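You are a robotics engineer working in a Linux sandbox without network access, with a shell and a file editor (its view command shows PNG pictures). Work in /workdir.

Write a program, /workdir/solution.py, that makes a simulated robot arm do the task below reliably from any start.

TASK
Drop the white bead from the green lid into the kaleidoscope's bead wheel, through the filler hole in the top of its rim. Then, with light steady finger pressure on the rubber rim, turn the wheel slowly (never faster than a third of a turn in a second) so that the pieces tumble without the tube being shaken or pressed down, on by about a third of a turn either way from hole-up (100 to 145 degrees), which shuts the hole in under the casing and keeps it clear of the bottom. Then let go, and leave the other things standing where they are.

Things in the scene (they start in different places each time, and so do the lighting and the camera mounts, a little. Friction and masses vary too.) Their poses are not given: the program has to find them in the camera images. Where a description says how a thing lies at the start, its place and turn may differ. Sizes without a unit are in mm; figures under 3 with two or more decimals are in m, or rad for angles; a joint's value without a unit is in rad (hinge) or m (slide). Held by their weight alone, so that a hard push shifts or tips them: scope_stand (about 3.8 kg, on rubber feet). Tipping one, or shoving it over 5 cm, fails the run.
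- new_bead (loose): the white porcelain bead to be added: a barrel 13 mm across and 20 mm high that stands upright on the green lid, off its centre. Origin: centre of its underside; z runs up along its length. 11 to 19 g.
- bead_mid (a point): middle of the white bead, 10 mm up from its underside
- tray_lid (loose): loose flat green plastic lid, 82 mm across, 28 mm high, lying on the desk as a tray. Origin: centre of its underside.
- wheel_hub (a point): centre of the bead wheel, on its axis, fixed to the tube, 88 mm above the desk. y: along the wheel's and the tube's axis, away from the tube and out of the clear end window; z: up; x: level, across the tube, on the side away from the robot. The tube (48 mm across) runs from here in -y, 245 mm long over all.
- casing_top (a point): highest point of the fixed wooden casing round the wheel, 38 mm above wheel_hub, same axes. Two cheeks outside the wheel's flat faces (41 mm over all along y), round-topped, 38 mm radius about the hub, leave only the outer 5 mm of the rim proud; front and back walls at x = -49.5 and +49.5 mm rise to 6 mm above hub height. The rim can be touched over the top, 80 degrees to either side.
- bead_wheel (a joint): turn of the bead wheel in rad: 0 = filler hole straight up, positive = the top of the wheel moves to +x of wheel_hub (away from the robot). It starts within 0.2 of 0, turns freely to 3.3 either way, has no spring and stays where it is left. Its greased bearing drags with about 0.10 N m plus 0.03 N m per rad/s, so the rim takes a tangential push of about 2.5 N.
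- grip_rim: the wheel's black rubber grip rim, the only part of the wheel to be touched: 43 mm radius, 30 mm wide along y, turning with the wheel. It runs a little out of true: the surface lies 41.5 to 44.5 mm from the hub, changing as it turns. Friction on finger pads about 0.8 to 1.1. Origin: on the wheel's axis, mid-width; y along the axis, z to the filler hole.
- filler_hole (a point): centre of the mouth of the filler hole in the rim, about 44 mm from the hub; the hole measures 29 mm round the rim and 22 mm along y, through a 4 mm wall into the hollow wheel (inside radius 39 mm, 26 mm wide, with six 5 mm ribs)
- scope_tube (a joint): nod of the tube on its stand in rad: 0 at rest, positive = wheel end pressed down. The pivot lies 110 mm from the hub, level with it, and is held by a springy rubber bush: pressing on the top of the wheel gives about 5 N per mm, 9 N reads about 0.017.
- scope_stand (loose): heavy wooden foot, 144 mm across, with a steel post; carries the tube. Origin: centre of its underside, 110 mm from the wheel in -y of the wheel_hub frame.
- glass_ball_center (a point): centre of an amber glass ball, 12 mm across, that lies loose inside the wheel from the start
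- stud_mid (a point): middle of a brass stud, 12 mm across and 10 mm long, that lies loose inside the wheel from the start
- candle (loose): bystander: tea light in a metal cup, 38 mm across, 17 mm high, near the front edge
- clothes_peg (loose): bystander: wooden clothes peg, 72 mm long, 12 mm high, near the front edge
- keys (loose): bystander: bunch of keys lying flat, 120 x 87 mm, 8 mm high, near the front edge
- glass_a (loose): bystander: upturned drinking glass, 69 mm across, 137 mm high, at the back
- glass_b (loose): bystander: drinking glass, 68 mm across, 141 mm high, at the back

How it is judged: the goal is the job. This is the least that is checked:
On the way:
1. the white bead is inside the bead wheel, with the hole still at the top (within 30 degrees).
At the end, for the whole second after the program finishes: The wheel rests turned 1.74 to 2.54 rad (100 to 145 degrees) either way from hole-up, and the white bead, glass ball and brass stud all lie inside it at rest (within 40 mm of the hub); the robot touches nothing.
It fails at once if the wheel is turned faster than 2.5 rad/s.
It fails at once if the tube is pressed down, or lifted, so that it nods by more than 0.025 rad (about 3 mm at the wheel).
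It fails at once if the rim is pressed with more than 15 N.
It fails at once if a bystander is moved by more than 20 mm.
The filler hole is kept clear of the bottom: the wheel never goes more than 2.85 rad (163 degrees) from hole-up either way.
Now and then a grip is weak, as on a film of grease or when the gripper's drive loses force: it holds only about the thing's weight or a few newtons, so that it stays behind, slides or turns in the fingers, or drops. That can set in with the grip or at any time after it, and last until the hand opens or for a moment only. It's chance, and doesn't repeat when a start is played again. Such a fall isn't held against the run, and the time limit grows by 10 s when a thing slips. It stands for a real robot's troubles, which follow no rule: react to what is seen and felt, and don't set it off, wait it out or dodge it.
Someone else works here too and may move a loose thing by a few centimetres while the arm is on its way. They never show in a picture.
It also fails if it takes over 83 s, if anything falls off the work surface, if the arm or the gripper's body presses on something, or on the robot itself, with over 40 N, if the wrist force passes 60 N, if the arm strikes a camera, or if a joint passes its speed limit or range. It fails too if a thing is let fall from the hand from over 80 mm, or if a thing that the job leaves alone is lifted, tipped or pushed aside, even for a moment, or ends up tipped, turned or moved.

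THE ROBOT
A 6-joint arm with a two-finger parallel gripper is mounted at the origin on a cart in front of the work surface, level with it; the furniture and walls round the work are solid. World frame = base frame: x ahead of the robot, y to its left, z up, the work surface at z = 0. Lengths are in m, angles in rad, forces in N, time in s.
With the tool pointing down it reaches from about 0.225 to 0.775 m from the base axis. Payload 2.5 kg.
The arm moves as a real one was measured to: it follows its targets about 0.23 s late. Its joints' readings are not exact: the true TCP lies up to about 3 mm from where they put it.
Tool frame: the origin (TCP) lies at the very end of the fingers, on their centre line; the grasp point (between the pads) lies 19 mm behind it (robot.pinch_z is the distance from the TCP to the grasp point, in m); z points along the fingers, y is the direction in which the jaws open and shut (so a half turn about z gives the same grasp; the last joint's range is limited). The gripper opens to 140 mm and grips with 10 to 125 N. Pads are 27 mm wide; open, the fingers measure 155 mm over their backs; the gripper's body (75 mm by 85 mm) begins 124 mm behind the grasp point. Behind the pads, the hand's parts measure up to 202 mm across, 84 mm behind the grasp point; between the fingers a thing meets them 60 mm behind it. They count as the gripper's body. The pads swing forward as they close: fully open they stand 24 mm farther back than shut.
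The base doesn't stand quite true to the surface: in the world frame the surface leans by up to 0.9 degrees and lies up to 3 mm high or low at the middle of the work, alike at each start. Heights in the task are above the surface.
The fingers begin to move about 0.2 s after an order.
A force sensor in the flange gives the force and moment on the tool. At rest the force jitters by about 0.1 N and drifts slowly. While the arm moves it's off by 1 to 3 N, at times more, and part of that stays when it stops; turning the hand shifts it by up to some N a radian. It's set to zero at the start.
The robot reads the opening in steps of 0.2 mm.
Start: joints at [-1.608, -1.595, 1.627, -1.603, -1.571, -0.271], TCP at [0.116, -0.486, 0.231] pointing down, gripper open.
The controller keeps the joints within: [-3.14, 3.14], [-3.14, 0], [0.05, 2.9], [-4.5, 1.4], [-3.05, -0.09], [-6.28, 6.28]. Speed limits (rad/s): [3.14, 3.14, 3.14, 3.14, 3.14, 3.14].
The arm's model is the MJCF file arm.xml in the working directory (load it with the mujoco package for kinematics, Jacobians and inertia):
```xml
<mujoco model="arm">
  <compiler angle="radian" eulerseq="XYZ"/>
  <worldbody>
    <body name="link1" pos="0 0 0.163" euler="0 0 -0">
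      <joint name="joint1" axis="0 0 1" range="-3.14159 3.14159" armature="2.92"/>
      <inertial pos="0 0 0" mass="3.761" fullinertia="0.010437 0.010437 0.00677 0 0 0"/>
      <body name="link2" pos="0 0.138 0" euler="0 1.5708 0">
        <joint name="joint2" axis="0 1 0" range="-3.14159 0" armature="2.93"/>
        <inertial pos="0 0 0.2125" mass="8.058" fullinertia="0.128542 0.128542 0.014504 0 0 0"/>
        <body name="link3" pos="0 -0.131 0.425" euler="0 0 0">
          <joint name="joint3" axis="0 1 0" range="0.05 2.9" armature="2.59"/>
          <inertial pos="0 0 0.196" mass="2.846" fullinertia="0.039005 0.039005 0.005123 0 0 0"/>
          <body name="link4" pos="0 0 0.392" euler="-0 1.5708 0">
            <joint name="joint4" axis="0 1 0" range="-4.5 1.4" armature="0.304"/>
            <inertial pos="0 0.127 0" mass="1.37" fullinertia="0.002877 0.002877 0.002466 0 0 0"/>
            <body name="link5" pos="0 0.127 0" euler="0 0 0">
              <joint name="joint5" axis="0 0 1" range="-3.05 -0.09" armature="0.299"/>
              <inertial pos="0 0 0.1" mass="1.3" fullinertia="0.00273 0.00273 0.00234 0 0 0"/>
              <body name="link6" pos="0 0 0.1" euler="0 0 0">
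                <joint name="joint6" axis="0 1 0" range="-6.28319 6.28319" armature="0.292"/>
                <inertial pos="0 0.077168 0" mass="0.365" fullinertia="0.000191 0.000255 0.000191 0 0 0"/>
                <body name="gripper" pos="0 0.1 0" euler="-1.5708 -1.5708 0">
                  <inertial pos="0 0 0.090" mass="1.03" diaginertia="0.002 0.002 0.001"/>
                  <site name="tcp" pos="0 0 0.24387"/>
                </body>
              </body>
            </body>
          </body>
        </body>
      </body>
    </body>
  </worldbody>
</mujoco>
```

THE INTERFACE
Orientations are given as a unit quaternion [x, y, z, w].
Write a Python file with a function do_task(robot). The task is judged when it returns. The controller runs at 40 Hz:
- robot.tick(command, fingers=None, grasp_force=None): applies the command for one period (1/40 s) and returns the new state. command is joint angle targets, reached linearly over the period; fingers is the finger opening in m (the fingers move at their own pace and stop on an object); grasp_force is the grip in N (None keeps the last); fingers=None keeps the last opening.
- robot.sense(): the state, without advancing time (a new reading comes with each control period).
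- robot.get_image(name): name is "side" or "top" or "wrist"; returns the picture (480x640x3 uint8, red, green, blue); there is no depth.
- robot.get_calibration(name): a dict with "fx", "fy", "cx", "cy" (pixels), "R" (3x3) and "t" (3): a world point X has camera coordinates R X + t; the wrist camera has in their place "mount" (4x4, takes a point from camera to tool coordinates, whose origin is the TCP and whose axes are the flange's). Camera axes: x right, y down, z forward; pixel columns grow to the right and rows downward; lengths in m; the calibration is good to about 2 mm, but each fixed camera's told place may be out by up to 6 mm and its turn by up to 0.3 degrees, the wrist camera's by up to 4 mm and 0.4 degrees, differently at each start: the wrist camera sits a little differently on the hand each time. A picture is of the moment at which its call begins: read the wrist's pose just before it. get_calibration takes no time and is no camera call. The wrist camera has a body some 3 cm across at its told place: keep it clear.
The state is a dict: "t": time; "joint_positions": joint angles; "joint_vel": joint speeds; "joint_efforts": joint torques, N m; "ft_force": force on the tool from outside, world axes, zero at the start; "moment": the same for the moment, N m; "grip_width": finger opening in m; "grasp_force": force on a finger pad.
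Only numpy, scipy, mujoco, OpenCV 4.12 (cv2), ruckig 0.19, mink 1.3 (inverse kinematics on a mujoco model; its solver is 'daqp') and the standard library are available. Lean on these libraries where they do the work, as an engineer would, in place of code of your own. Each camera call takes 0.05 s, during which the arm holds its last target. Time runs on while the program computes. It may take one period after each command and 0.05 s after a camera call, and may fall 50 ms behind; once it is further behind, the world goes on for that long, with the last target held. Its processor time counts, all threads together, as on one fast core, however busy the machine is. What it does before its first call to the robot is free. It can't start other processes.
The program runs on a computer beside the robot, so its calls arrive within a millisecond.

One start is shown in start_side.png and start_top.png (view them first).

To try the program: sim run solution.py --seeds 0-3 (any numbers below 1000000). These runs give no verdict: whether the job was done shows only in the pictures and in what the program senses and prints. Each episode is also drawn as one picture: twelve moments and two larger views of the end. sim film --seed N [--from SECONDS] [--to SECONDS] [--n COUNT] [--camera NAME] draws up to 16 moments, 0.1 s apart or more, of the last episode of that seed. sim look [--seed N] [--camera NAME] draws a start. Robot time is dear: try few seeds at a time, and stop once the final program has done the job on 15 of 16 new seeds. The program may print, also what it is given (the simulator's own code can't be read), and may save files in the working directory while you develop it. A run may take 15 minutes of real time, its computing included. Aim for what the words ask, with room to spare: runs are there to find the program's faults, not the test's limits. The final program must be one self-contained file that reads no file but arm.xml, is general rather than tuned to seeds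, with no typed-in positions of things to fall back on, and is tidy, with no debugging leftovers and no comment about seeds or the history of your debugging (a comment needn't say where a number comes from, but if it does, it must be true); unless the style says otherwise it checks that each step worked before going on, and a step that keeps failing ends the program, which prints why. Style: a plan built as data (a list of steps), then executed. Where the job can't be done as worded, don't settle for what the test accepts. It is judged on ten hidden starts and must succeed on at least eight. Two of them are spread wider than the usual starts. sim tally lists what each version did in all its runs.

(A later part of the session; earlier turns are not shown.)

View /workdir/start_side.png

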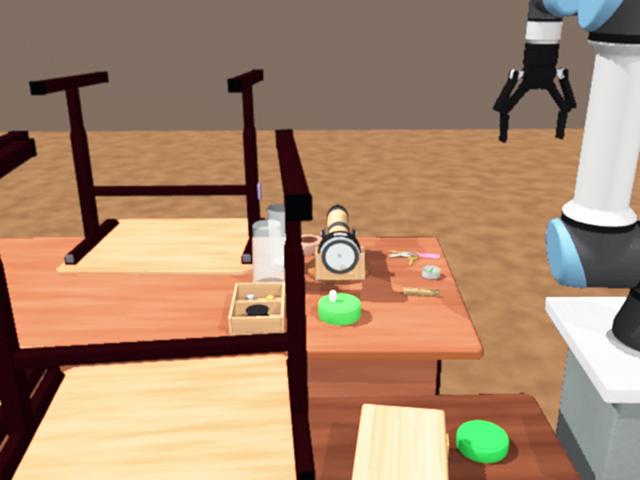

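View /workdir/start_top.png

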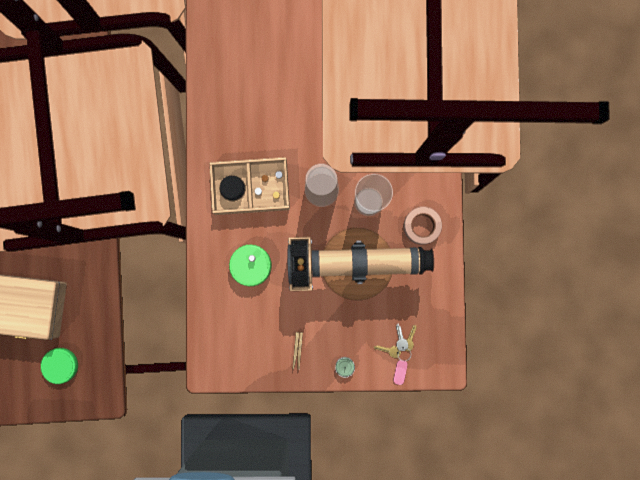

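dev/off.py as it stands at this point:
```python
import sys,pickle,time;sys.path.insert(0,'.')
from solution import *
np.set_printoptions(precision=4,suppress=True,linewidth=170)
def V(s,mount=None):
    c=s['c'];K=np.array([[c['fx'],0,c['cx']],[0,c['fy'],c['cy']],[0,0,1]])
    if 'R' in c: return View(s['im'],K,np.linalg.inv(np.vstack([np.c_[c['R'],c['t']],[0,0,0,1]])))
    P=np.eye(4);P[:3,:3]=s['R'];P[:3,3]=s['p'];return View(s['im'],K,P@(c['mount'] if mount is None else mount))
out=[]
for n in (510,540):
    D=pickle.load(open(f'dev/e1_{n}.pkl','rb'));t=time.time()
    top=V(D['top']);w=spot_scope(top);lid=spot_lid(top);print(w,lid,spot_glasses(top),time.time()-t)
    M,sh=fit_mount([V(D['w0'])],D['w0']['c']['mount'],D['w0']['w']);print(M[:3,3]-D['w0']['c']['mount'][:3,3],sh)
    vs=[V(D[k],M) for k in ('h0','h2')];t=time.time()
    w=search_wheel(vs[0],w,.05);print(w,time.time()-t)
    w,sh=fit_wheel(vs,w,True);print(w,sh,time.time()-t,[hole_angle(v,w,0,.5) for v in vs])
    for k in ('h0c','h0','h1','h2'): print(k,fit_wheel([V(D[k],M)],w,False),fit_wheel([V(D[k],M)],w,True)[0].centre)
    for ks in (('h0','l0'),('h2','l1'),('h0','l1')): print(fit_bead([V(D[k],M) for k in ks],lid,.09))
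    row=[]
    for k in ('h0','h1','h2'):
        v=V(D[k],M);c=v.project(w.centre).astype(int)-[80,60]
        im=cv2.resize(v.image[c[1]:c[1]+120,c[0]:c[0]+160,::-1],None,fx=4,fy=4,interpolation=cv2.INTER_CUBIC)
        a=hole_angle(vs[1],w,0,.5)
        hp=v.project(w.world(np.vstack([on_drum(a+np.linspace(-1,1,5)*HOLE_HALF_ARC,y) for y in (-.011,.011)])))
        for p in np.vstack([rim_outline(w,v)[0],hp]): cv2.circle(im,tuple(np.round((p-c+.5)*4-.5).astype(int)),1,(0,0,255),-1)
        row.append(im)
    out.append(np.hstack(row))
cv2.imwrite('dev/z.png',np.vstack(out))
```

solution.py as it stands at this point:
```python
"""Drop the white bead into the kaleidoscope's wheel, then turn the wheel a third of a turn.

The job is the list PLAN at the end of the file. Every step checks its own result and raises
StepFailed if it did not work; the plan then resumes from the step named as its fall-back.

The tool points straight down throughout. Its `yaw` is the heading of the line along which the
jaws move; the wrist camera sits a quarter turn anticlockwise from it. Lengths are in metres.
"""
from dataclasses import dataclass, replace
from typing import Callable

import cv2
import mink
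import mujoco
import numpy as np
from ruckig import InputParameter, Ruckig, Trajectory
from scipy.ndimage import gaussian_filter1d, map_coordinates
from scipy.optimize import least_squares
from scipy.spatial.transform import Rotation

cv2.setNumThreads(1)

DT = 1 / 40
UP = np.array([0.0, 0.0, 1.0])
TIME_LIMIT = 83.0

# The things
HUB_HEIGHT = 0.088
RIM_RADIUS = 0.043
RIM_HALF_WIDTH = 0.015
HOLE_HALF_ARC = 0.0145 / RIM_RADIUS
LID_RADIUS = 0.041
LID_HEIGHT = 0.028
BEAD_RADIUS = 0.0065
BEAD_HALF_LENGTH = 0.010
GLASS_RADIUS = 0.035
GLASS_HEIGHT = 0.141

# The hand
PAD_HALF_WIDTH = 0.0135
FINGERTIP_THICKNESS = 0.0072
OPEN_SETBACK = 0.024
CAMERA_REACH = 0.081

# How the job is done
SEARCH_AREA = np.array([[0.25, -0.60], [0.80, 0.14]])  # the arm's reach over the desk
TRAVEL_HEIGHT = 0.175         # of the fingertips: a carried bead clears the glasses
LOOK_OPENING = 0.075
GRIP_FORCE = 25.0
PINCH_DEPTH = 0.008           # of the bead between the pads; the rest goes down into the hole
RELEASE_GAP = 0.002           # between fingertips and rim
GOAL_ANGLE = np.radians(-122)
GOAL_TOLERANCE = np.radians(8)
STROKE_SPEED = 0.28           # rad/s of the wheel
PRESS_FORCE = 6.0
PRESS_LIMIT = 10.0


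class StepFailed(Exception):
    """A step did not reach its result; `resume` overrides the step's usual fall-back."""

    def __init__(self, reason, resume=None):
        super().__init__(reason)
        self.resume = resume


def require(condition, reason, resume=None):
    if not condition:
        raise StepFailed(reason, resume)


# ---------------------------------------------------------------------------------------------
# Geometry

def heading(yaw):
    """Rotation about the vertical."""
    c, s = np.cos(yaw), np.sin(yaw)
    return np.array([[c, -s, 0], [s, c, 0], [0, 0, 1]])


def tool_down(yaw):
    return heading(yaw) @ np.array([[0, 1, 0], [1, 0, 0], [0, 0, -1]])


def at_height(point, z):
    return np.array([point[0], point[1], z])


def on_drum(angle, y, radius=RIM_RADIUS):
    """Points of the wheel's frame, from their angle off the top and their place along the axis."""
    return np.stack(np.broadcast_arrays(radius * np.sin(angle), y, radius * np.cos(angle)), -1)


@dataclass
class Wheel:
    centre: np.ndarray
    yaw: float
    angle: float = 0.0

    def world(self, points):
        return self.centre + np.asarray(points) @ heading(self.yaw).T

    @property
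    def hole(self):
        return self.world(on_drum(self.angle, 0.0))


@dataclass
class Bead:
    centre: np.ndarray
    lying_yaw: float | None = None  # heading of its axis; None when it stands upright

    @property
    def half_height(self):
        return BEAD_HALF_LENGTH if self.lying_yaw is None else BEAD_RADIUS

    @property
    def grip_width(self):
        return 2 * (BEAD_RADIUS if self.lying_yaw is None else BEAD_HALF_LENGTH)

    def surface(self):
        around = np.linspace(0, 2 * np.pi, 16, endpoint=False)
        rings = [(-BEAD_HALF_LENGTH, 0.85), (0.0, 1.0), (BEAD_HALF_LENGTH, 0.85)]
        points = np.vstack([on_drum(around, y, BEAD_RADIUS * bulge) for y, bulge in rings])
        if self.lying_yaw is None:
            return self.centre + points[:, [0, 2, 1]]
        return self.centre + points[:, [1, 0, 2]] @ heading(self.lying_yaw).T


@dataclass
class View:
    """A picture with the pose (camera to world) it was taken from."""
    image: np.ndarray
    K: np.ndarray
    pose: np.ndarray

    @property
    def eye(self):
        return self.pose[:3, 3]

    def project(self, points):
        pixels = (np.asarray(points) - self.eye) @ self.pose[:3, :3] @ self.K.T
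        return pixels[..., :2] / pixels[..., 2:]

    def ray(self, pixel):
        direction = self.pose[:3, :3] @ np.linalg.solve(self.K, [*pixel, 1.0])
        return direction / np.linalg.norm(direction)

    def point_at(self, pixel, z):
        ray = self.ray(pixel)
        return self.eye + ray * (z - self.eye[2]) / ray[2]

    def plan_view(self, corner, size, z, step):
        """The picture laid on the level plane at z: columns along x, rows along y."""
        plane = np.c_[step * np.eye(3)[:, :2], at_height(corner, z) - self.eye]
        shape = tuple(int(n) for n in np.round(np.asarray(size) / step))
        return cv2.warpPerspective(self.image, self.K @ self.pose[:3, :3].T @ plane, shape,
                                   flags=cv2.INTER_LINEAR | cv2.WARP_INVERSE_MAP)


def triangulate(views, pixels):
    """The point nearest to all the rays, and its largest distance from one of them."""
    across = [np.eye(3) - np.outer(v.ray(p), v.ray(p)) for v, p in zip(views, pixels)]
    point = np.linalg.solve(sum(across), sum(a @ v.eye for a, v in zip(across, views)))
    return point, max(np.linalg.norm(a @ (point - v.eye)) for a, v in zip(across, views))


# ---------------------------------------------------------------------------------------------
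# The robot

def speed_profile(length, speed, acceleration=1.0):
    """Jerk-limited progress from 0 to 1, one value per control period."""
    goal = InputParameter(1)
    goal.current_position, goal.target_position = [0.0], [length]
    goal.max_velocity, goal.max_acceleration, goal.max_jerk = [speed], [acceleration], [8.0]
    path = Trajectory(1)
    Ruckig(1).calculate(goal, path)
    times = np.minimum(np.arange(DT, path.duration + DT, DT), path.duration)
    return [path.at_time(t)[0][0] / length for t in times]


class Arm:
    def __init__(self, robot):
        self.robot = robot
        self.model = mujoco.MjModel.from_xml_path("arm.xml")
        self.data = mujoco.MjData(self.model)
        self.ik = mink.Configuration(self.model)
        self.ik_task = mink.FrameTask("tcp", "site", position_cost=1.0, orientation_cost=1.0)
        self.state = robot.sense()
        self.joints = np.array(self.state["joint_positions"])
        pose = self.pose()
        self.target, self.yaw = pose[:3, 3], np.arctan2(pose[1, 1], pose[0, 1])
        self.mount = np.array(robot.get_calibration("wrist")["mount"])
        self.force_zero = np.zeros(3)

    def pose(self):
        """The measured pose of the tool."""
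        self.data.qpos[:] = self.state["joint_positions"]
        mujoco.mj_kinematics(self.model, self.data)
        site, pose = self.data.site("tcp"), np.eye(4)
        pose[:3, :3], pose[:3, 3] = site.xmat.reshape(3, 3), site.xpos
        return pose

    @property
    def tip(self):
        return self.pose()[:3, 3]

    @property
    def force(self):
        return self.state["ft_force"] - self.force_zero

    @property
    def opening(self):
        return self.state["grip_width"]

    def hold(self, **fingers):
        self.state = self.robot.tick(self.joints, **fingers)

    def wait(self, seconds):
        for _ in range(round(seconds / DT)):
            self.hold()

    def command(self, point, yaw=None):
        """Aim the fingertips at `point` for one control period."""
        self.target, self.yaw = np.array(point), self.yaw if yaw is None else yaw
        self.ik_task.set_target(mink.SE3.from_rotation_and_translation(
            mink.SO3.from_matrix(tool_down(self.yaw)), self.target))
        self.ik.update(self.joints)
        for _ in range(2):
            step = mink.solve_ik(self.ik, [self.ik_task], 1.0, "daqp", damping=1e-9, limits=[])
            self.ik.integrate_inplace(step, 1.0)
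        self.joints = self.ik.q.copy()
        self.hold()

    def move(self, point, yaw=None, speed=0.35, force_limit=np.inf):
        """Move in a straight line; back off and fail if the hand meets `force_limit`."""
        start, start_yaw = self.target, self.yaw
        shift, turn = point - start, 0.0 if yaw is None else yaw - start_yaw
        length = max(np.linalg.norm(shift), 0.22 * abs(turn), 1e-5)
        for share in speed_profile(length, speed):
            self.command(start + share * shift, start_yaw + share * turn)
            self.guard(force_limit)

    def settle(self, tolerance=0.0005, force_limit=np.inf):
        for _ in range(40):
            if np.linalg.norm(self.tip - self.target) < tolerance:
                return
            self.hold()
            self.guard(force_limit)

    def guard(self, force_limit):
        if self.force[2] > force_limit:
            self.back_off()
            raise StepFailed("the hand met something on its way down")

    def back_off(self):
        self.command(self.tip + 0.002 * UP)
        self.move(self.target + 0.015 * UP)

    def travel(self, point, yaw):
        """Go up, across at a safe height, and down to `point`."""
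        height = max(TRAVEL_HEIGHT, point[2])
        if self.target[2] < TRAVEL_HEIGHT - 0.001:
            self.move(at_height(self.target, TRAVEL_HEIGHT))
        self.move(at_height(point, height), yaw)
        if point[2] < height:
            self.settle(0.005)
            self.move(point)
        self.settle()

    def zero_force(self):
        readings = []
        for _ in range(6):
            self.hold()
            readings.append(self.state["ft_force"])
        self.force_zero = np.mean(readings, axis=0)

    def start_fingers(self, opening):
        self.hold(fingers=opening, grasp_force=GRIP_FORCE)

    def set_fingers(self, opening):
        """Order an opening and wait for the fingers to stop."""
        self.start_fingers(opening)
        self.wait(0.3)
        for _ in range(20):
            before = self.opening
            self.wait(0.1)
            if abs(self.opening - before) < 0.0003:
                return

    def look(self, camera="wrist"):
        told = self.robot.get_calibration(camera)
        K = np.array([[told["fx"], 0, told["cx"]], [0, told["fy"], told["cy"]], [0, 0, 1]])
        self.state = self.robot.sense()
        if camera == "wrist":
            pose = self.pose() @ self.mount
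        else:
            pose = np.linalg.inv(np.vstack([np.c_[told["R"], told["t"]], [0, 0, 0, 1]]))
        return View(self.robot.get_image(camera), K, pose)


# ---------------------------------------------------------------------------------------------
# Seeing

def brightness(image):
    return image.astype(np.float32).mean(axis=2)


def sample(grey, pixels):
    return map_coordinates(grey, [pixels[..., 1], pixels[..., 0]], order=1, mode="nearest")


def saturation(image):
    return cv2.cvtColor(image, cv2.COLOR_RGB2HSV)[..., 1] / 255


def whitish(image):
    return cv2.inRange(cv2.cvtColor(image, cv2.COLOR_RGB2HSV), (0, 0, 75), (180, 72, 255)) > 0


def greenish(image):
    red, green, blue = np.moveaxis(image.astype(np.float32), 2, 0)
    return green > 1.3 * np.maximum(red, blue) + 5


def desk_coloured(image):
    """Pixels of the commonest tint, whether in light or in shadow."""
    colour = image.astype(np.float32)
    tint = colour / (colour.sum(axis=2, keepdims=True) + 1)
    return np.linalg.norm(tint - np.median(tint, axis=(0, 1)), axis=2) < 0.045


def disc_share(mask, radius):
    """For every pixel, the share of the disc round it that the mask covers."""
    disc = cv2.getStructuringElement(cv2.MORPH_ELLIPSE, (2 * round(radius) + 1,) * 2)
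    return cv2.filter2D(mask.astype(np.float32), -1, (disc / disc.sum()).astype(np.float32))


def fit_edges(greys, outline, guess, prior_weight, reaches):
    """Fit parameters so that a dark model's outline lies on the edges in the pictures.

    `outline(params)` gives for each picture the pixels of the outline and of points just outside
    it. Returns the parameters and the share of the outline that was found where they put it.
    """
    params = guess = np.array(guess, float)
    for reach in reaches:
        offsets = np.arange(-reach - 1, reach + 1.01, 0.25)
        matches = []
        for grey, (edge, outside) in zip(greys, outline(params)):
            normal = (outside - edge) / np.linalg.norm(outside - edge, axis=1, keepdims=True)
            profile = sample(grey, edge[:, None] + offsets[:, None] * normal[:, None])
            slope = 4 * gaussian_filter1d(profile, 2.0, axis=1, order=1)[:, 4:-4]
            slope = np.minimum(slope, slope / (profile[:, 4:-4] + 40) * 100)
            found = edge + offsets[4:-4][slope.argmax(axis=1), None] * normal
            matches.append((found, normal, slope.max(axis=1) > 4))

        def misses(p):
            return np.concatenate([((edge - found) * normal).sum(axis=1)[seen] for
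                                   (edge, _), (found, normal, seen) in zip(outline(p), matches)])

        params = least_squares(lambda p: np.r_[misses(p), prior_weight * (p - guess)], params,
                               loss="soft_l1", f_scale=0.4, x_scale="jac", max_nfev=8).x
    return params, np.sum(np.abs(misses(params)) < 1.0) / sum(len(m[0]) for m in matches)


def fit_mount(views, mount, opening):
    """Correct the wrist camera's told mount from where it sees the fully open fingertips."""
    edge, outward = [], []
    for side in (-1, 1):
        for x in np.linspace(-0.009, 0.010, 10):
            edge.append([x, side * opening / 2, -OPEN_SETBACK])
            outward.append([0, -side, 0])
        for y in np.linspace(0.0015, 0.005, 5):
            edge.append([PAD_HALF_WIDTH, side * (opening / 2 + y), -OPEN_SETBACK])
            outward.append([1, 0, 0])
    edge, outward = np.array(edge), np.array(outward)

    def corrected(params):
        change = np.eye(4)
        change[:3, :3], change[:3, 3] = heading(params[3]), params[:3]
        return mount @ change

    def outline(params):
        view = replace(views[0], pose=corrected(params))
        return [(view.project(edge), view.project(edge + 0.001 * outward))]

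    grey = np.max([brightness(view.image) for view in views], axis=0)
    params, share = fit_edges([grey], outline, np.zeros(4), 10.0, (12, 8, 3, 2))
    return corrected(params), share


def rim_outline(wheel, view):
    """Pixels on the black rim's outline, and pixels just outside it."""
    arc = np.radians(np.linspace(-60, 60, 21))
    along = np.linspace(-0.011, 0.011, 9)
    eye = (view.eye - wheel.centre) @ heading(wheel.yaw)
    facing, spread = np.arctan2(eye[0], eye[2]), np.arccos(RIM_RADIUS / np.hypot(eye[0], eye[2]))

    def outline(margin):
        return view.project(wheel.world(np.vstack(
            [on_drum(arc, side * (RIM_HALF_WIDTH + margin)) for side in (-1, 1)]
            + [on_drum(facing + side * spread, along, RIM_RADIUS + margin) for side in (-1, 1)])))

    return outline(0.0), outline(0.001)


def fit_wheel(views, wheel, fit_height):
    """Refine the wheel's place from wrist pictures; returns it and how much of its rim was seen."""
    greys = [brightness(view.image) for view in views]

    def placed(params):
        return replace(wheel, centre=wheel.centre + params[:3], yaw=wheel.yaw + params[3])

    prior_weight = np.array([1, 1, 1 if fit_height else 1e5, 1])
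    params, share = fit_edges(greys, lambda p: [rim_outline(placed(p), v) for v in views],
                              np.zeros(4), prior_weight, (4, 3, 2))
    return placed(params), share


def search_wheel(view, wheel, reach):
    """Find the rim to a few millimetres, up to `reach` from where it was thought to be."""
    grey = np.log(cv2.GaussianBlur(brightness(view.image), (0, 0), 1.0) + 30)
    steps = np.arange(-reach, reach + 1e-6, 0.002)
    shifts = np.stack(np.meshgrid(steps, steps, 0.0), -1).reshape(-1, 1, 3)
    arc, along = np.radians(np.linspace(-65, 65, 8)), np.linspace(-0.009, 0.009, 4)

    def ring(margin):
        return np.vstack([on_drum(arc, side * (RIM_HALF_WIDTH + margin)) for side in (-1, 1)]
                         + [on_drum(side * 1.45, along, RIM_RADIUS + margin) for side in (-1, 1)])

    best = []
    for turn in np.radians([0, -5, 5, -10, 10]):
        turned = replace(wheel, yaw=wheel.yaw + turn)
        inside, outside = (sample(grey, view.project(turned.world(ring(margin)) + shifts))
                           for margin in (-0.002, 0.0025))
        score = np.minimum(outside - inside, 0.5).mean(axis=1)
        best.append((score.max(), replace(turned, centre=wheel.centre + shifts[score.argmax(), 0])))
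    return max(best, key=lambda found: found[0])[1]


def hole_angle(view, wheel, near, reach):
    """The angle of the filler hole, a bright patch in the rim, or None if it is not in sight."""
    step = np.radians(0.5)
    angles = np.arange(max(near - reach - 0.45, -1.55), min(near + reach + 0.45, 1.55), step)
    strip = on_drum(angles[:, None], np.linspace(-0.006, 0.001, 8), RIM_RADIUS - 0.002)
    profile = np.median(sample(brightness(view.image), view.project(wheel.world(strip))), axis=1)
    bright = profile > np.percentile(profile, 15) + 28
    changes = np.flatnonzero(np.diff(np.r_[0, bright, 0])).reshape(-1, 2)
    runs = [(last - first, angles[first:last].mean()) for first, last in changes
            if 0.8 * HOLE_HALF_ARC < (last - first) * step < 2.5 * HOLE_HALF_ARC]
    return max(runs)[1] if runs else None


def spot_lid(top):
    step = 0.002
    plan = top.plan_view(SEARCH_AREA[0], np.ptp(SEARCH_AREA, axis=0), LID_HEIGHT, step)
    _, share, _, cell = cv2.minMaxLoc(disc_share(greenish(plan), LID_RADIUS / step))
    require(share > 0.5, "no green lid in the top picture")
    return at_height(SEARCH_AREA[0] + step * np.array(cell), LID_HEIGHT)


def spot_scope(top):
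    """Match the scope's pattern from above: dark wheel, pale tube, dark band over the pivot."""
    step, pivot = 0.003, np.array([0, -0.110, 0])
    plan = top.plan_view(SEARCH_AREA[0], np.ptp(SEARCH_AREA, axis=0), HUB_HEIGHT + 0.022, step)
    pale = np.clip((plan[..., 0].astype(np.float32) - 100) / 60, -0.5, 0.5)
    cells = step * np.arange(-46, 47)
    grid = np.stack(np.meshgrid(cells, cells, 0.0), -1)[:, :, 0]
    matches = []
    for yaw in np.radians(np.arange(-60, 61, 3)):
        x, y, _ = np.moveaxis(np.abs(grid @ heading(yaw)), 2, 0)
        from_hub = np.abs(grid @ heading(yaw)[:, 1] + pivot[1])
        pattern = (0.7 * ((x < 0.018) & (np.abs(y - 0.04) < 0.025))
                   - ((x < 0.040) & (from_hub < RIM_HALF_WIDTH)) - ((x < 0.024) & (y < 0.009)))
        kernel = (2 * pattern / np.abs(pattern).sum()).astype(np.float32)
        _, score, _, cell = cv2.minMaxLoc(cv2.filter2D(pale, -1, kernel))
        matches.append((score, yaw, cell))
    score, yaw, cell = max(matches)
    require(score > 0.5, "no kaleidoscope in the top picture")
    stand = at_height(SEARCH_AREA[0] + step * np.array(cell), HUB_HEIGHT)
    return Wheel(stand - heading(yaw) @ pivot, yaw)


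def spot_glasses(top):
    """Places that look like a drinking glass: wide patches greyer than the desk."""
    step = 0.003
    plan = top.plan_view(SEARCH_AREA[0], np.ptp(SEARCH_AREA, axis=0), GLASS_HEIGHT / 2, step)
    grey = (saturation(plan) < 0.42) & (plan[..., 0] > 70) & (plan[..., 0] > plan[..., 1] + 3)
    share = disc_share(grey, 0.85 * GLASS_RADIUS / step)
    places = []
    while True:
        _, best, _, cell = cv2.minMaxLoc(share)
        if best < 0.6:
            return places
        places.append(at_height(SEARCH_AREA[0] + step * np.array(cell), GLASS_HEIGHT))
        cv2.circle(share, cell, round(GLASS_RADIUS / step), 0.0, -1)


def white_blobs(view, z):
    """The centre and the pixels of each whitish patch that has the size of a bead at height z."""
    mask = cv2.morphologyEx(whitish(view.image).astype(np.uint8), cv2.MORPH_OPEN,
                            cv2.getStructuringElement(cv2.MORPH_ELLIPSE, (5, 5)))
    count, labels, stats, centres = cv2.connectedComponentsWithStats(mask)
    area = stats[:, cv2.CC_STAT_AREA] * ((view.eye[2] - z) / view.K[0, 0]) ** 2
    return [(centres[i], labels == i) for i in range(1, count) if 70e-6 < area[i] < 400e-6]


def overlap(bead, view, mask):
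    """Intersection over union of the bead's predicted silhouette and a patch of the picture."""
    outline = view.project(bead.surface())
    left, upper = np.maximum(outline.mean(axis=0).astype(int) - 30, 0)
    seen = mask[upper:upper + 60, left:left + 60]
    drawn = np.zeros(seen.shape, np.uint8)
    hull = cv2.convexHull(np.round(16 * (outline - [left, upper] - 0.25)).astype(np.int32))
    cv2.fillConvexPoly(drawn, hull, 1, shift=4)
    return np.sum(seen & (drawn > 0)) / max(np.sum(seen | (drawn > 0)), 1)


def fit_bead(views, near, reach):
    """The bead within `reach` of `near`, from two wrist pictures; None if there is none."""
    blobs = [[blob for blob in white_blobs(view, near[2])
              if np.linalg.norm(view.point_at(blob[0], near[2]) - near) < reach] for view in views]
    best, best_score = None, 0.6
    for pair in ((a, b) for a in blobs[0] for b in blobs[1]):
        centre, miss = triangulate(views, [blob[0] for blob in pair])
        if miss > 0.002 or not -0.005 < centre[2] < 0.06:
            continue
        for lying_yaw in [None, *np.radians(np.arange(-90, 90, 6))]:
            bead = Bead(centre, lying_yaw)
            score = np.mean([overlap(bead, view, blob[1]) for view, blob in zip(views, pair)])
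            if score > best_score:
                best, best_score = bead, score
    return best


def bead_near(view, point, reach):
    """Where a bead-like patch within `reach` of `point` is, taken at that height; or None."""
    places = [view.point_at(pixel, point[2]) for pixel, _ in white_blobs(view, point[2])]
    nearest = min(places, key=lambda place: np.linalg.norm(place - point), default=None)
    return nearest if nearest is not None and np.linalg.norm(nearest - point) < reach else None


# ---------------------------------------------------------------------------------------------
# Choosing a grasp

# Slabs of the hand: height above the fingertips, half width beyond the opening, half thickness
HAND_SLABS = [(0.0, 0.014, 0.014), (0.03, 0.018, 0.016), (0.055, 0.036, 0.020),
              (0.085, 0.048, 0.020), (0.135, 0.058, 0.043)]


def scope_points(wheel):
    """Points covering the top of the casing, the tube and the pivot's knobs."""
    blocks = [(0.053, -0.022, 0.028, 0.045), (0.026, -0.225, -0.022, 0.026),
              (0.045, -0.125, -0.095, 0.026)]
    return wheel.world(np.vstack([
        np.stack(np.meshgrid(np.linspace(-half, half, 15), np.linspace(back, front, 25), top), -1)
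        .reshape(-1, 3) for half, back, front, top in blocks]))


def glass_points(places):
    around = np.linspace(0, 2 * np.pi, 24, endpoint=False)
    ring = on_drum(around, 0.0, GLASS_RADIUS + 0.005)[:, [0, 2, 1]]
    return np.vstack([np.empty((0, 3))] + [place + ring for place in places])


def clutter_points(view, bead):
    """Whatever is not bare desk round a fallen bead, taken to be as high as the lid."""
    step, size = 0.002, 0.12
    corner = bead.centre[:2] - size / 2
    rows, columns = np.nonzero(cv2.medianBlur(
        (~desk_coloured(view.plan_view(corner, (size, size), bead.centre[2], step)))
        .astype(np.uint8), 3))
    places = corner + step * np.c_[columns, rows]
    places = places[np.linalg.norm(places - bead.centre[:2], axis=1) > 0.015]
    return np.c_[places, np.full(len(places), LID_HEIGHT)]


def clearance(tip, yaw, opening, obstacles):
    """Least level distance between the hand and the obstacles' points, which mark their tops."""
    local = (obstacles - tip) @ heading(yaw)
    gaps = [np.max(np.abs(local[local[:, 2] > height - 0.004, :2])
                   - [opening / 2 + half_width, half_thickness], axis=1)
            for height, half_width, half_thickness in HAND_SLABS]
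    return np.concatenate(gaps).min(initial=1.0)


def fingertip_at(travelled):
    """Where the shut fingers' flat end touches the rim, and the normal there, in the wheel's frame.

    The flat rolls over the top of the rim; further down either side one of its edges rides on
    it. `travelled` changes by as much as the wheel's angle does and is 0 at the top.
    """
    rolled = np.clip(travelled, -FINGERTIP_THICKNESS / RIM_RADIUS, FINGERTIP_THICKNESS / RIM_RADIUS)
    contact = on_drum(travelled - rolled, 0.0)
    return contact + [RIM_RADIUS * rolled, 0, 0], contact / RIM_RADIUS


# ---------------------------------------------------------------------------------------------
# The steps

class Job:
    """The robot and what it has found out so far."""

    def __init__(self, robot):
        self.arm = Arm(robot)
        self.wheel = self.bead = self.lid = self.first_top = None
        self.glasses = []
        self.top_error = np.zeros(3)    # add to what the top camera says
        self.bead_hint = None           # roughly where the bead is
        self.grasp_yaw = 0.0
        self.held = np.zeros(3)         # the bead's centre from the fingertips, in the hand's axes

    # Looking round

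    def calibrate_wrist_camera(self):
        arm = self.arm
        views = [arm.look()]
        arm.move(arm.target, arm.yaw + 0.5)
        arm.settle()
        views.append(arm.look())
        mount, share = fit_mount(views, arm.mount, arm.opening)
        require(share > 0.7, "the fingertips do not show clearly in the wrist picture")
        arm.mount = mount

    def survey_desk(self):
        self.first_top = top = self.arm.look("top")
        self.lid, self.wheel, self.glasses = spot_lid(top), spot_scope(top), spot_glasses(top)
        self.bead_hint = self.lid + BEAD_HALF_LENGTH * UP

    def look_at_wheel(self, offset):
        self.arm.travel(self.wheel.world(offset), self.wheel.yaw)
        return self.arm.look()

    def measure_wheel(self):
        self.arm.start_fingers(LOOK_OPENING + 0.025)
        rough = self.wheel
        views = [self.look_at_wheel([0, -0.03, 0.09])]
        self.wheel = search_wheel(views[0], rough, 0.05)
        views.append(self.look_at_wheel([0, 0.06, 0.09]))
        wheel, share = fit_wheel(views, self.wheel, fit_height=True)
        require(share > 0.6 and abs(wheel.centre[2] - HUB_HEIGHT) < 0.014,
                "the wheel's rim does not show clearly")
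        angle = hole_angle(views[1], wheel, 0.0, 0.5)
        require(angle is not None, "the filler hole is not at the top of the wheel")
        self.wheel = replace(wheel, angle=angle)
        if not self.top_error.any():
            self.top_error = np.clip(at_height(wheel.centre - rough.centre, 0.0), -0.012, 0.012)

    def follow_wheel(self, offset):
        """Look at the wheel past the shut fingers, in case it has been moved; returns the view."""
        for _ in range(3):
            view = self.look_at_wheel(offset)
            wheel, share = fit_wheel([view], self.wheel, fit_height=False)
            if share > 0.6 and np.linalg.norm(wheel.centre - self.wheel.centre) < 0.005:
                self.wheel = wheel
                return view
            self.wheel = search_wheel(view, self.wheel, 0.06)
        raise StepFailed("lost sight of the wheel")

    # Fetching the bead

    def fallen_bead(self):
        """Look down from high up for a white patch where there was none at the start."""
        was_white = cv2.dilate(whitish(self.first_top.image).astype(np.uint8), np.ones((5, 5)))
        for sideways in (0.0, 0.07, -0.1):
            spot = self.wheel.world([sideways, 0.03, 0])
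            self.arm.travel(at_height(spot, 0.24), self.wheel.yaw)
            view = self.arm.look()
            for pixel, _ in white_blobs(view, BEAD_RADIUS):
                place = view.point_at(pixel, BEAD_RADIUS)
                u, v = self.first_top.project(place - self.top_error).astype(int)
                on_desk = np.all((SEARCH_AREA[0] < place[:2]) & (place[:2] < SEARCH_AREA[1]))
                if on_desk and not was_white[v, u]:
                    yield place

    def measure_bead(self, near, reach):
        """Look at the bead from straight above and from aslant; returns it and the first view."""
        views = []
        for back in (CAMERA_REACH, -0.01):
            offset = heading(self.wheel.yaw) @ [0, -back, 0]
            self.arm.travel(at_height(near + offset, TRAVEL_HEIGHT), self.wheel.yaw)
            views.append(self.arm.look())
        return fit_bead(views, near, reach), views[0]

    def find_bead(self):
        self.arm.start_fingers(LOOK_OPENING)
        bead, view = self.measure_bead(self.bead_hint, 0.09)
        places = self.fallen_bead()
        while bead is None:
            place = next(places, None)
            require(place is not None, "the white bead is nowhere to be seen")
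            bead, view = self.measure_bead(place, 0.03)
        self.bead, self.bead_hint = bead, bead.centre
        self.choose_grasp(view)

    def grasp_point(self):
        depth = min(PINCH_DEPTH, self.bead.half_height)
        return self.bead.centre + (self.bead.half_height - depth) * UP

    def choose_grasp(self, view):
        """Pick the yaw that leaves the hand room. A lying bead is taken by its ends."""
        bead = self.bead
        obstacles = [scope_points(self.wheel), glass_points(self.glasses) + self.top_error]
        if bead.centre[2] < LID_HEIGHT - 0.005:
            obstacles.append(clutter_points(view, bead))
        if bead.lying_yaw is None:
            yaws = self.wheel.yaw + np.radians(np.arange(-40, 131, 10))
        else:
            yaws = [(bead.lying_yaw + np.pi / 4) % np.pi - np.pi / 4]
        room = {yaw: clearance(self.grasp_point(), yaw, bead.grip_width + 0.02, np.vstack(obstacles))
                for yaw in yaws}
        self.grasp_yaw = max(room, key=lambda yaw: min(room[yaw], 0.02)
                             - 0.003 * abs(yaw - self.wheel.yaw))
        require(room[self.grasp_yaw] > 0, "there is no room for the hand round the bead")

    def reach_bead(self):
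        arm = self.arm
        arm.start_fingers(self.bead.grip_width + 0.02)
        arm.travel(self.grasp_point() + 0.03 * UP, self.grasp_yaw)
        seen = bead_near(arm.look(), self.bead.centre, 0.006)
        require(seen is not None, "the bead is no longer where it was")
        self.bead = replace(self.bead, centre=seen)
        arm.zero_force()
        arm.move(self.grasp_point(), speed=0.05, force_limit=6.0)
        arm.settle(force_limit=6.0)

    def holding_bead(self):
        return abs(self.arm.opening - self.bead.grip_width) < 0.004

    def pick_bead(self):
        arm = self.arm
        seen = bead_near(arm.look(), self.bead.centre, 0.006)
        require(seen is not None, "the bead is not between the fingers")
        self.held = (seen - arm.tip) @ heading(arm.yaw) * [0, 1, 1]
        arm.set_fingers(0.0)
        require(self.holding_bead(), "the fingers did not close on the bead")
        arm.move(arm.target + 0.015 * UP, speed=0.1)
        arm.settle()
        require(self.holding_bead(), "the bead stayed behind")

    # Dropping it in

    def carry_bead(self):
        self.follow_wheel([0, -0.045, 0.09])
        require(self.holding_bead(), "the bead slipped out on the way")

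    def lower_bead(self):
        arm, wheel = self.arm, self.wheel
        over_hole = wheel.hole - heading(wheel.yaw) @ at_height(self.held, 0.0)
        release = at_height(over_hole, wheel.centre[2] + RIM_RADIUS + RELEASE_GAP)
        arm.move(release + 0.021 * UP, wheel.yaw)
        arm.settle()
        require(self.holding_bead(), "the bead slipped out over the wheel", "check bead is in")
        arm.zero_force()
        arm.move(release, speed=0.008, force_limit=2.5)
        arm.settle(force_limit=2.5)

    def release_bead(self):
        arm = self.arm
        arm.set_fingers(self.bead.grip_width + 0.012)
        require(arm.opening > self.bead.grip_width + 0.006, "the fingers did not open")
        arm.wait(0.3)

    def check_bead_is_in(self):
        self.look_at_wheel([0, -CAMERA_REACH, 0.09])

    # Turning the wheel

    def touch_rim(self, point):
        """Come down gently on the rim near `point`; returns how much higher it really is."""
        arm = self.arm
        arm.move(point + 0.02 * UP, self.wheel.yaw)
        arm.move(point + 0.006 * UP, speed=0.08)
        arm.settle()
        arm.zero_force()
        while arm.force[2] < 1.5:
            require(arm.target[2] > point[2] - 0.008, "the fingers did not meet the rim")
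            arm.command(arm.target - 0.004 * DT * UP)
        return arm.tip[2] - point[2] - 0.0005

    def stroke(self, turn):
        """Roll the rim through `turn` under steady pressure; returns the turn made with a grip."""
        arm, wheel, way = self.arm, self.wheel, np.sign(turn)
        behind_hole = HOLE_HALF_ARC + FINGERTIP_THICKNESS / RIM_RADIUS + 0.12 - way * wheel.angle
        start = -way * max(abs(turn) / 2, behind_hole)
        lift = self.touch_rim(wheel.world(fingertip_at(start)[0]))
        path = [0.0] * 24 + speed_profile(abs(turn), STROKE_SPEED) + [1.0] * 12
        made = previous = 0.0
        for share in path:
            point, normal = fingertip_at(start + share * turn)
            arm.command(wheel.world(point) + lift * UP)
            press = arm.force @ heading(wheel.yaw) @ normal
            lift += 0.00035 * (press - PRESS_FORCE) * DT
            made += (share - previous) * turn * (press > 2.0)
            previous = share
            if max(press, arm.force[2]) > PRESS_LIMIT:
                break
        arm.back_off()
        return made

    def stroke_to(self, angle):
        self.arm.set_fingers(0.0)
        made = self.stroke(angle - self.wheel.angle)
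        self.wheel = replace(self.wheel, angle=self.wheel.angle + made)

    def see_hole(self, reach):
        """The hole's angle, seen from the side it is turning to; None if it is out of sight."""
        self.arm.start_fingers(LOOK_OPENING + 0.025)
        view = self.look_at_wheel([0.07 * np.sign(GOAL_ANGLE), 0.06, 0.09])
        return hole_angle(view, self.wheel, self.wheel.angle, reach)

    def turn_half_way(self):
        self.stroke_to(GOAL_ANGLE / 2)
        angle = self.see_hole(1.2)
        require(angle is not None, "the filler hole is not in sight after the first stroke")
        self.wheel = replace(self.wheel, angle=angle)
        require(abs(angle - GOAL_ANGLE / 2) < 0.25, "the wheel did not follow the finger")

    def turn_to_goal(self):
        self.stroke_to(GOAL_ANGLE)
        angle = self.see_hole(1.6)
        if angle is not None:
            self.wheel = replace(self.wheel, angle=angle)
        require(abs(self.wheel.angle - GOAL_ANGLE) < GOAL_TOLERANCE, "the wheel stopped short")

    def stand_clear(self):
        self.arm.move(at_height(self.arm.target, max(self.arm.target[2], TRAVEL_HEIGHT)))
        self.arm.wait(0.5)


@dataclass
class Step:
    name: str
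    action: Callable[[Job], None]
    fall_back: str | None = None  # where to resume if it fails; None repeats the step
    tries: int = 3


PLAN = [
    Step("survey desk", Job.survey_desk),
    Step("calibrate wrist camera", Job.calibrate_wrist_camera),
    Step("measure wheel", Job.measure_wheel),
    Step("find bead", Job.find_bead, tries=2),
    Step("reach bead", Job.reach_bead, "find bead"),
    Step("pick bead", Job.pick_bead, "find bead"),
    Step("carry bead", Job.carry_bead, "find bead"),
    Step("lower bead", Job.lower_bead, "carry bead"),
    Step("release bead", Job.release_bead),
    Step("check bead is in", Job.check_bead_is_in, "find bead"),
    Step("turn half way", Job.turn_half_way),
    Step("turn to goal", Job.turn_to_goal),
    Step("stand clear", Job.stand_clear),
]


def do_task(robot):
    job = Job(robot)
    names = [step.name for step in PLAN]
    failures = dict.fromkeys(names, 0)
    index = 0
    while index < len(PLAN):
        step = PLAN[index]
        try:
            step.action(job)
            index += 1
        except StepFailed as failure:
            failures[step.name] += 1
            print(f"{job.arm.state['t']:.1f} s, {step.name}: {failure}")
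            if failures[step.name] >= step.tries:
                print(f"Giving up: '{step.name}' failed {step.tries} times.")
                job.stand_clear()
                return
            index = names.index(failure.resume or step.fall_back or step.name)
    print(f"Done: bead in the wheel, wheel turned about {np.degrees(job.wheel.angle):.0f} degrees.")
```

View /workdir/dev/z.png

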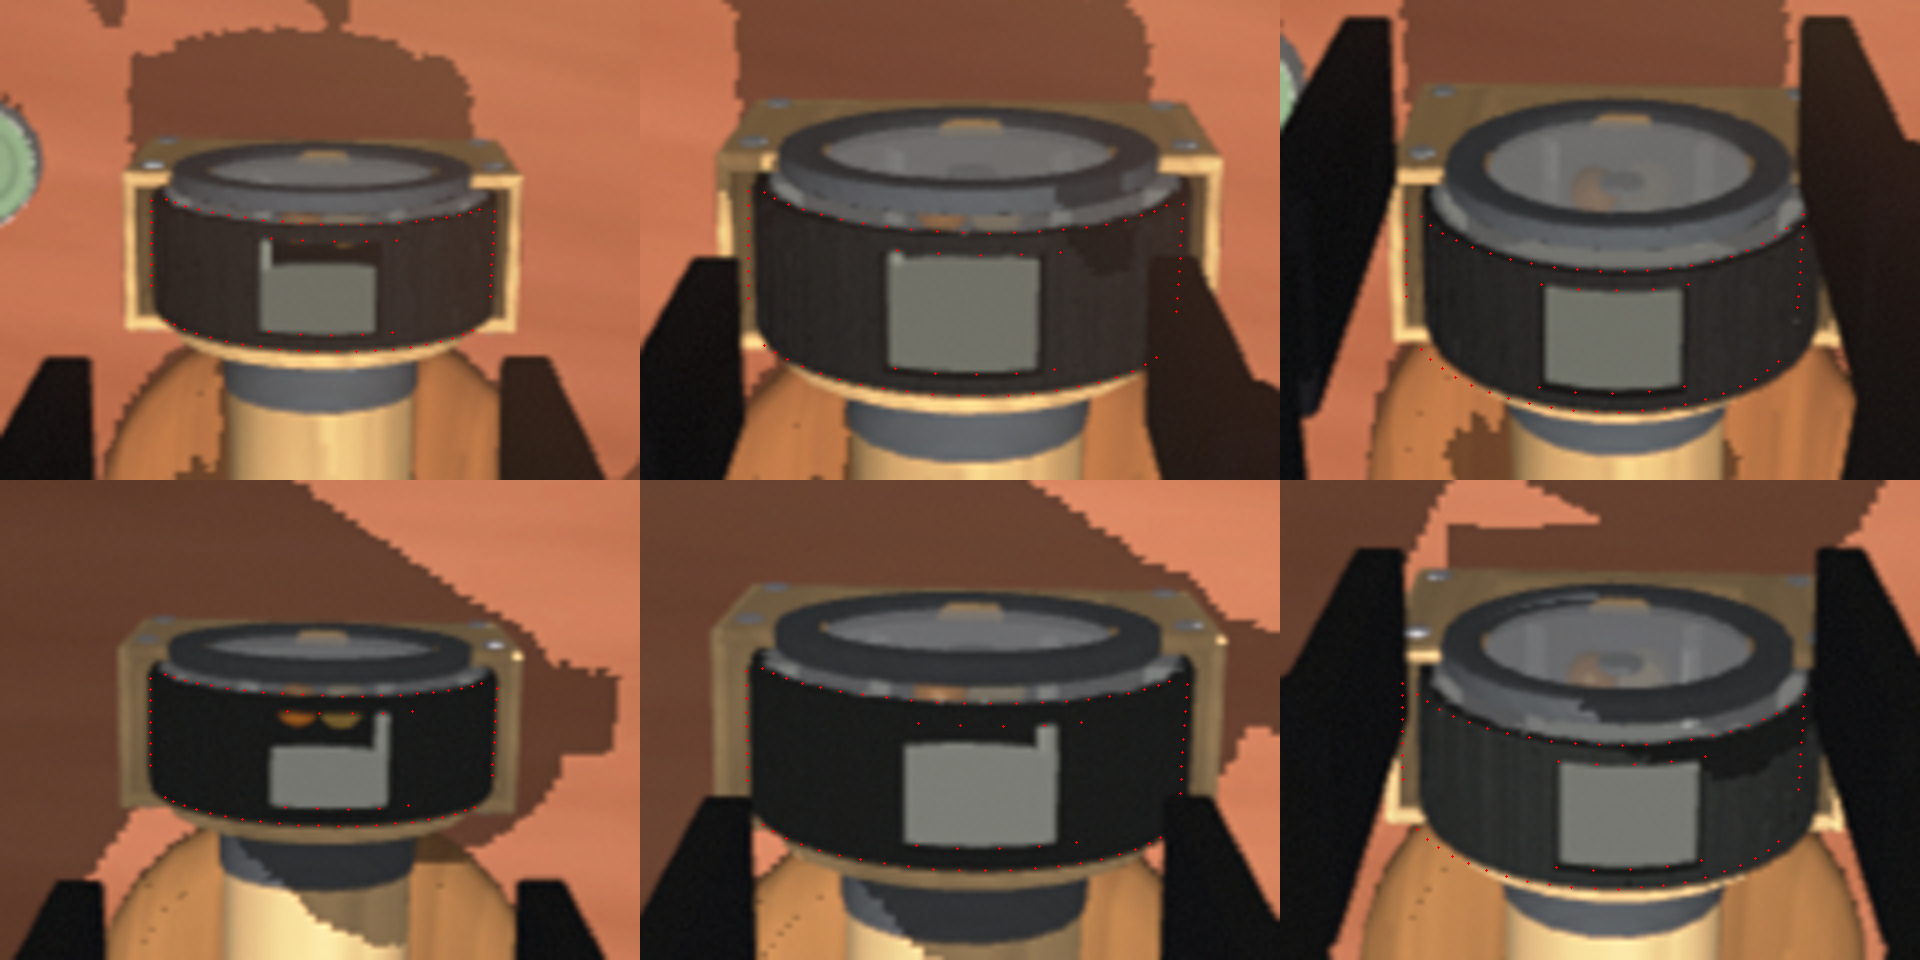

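```bash
cd /workdir; sed -n '1,7p' dev/off.py > dev/lib.py; cat > dev/o2.py <<'E'
from lib import *
out=[]
for n in (510,540):
    D=pickle.load(open(f'dev/e1_{n}.pkl','rb'))
    M,sh=fit_mount([V(D['w0'])],D['w0']['c']['mount'],D['w0']['w']);print(Rotation.from_matrix(np.linalg.inv(D['w0']['c']['mount'])[:3,:3]@M[:3,:3]).as_rotvec(degrees=True))
    v=V(D['w0']);row=[]
    for side,c in ((-1,(160,260)),(1,(425,260))):
        c=np.array(c);im=cv2.resize(v.image[c[1]:c[1]+75,c[0]:c[0]+50,::-1],None,fx=7,fy=7,interpolation=cv2.INTER_CUBIC)
        for m,col in ((D['w0']['c']['mount'],(0,255,0)),(M,(0,0,255))):
          for p in replace(v,pose=m).project([[x,side*y,-.024] for x in (-.0135,0,.0135) for y in (.07,.0772)]): cv2.circle(im,tuple(np.round((p-c+.5)*7-.5).astype(int)),2,col,-1)
        row.append(im)
    top=D['top']['im'][100:400,150:500]
    s=cv2.cvtColor((saturation(top)*400).clip(0,255).astype(np.uint8),cv2.COLOR_GRAY2BGR)
    row.append(cv2.resize(s,None,fx=1.75,fy=1.75))
    out.append(np.hstack(row))
    print(np.median(saturation(top)))
cv2.imwrite('dev/z.png',np.vstack(out))
E
python3 dev/o2.py
```

View /workdir/dev/z.png

```text
[ 0.      0.     -2.9985]
0.5098039215686274
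[ 0.     -0.     -3.4142]
0.4823529411764706
```

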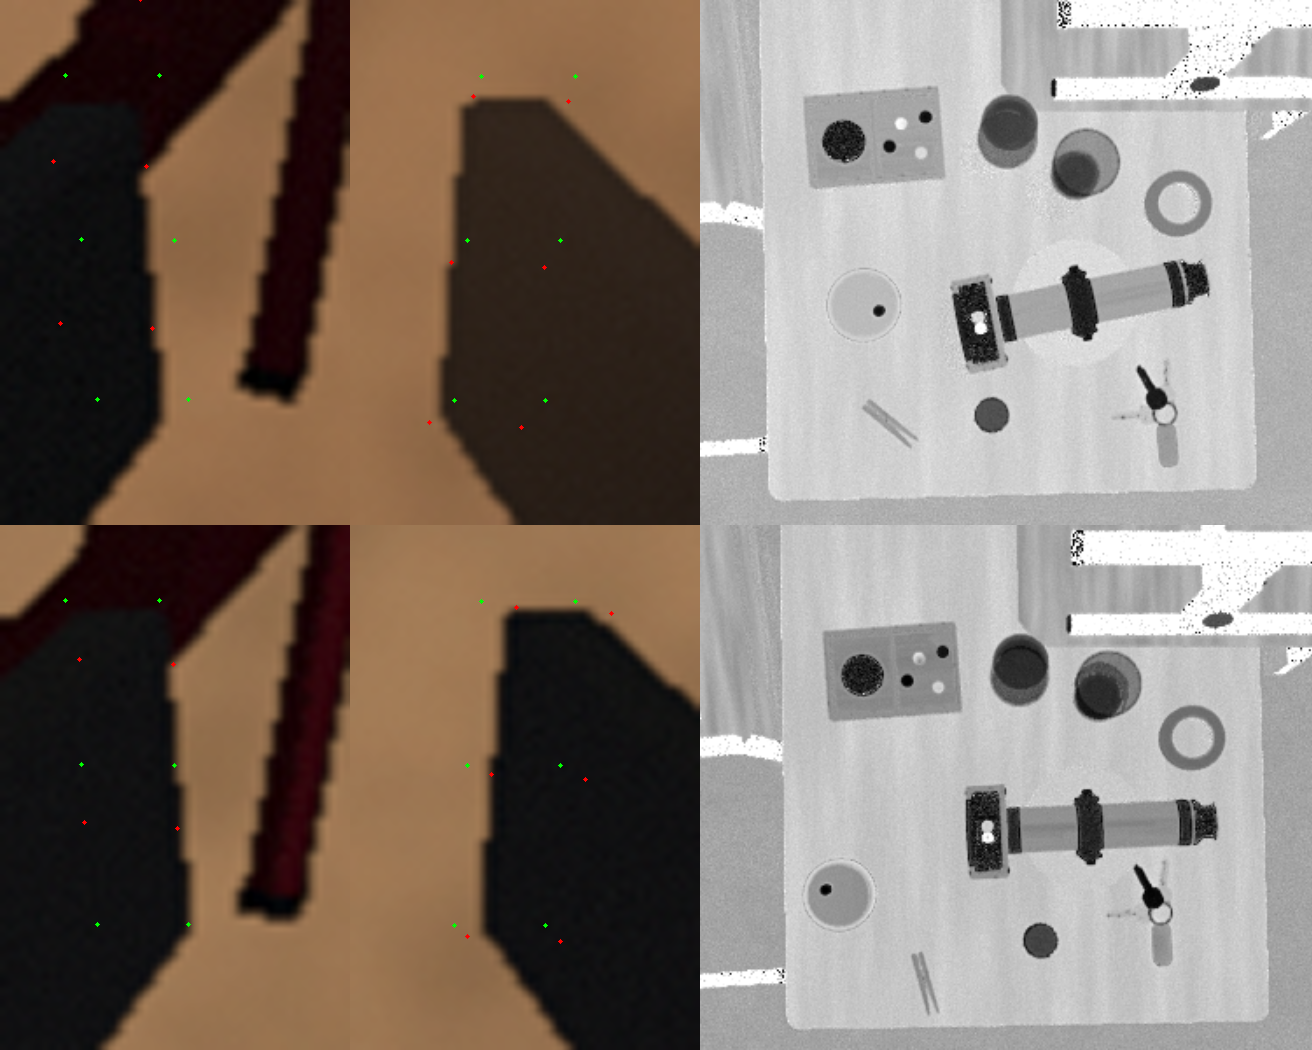

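```bash
cd /workdir; python3 - <<'E'
s=open('solution.py').read()
s=s.replace("FINGERTIP_THICKNESS = 0.0072","FINGERTIP_THICKNESS = 0.0065")
s=s.replace("np.linspace(0.0015, 0.005, 5)","np.linspace(0.0015, 0.0045, 5)")
s=s.replace("""    params, share = fit_edges([grey], outline, np.zeros(4), 10.0, (12, 8, 3, 2))""","""    prior_weight = np.array([10, 10, 10, 60])
    params, share = fit_edges([grey], outline, np.zeros(4), prior_weight, (14, 8, 3, 2))""")
s=s.replace("""    grey = (saturation(plan) < 0.42) & (plan[..., 0] > 70) & (plan[..., 0] > plan[..., 1] + 3)
""","""    grey = (saturation(plan) < 0.68 * np.median(saturation(plan))) & (plan[..., 0] > 70)
    grey &= ~greenish(plan)
""")
s=s.replace("if best < 0.6:\n            return places","if best < 0.75:\n            return places")
s=s.replace("require(share > 0.7, \"the fingertips","require(share > 0.85, \"the fingertips")
s=s.replace("arm.move(arm.target, arm.yaw + 0.5)","arm.move(arm.target, arm.yaw + 0.7)")
open('solution.py','w').write(s)
E
cat > dev/hook.py <<'E'

import pickle, os
np.set_printoptions(precision=4,suppress=True,linewidth=170)
_do=do_task
REC=dict(views=[],log=[],ev=[])
_look=Arm.look
def look(self,camera='wrist'):
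    v=_look(self,camera); REC['views'].append((REC.get('step'),self.state['t'],camera,v.image,v.K,v.pose,self.pose(),self.opening)); return v
Arm.look=look
_hold=Arm.hold
def hold(self,**k):
    _hold(self,**k); s=self.state; REC['log'].append(np.r_[s['t'],self.target,self.tip,self.force,s['grip_width'],s['grasp_force'],self.yaw])
Arm.hold=hold
def verbose(name):
    f=globals()[name]
    def g(*a,**k):
        r=f(*a,**k)
        if VERB: print('     ',name,r if name!='fit_mount' else (r[0][:3,3]-a[1][:3,3],np.degrees(r[0][0,0]),r[1]))
        return r
    globals()[name]=g
VERB=True
for n in ('fit_mount','fit_wheel','hole_angle','fit_bead','bead_near','spot_glasses'): verbose(n)
_t=Job.touch_rim
def touch(self,p):
    r=_t(self,p); print('      touch',round(r*1000,2)); return r
Job.touch_rim=touch
def wrap(step):
    f=step.action
    def g(job):
        REC['step']=step.name; REC['ev'].append((step.name,job.arm.state['t'],job.wheel and (job.wheel.centre,job.wheel.yaw,job.wheel.angle)))
        if VERB: print('%.1f'%job.arm.state['t'],step.name)
        f(job)
        if step.name=='pick bead' and VERB: print('      held',job.held,job.arm.opening,'yaw',np.degrees(job.grasp_yaw-job.wheel.yaw))
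    step.action=g
for s_ in PLAN: wrap(s_)
def do_task(robot):
    tag='%d'%(abs(robot.get_calibration('top')['t'][0])*1e5); print('tag',tag)
    try: _do(robot)
    finally:
        REC['log']=np.array(REC['log']); pickle.dump(REC,open(f'dev/r_{tag}.pkl','wb'))
E
cat > dev/run.sh <<'E'
cd /workdir; cat solution.py dev/hook.py $2 > dev/t.py; sim run dev/t.py --seeds $1 | sed 's/np.float64//g; s/array//g'
E
time bash dev/run.sh 1
```

```text
seed 1: ran (44.56 s, 0.41 s of it while the program computed)
  peaks (forces smoothed over 0.04 s; joint_speed as a share of its limit): {'wrist_N': 11.33, 'joint_speed': 0.41}
  printed:
    tag 19293
    0.0 survey desk
          spot_glasses [([ 0.25 , -0.144,  0.141]), ([ 0.721, -0.216,  0.141]), ([ 0.253, -0.063,  0.141]), ([0.253, 0.027, 0.141]), ([ 0.253, -0.108,  0.141]), ([ 0.256, -0.027,  0.141])]
    0.0 calibrate wrist camera
          fit_mount (([0.0018, 0.0016, 0.0013]), (-0.19607419014462785), (1.0))
    1.4 measure wheel
          fit_wheel (Wheel(centre=([ 0.5169, -0.1886,  0.0841]), yaw=(0.16967544712837423), angle=0.0), (0.7583333333333333))
          hole_angle -0.06424540461287648
    5.1 find bead
          fit_bead Bead(centre=([ 0.5321, -0.08  ,  0.0322]), lying_yaw=None)
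    7.4 reach bead
          bead_near [ 0.5318 -0.0801  0.0322]
    10.7 pick bead
          bead_near [ 0.5317 -0.0801  0.0322]
          held [-0.     -0.     -0.0025] 0.010003999999999999 yaw 0.0
    11.9 carry bead
          fit_wheel (Wheel(centre=([ 0.5185, -0.1887,  0.0841]), yaw=(0.17330383011894313), angle=(-0.06424540461287648)), (0.6833333333333333))
    14.2 lower bead
    18.3 release bead
    19.0 check bead is in
    20.7 turn half way
          touch 0.47
          hole_angle -1.148574272041309
    31.5 turn to goal
          touch 0.63
          hole_angle None
    42.5 stand clear
    Done: bead in the wheel, wheel turned about -122 degrees.
seed 1 drawn, picture: /workdir/pics/film_4_1.png
1 run

real	3m6.973s
user	0m0.040s
sys	0m0.012s
```

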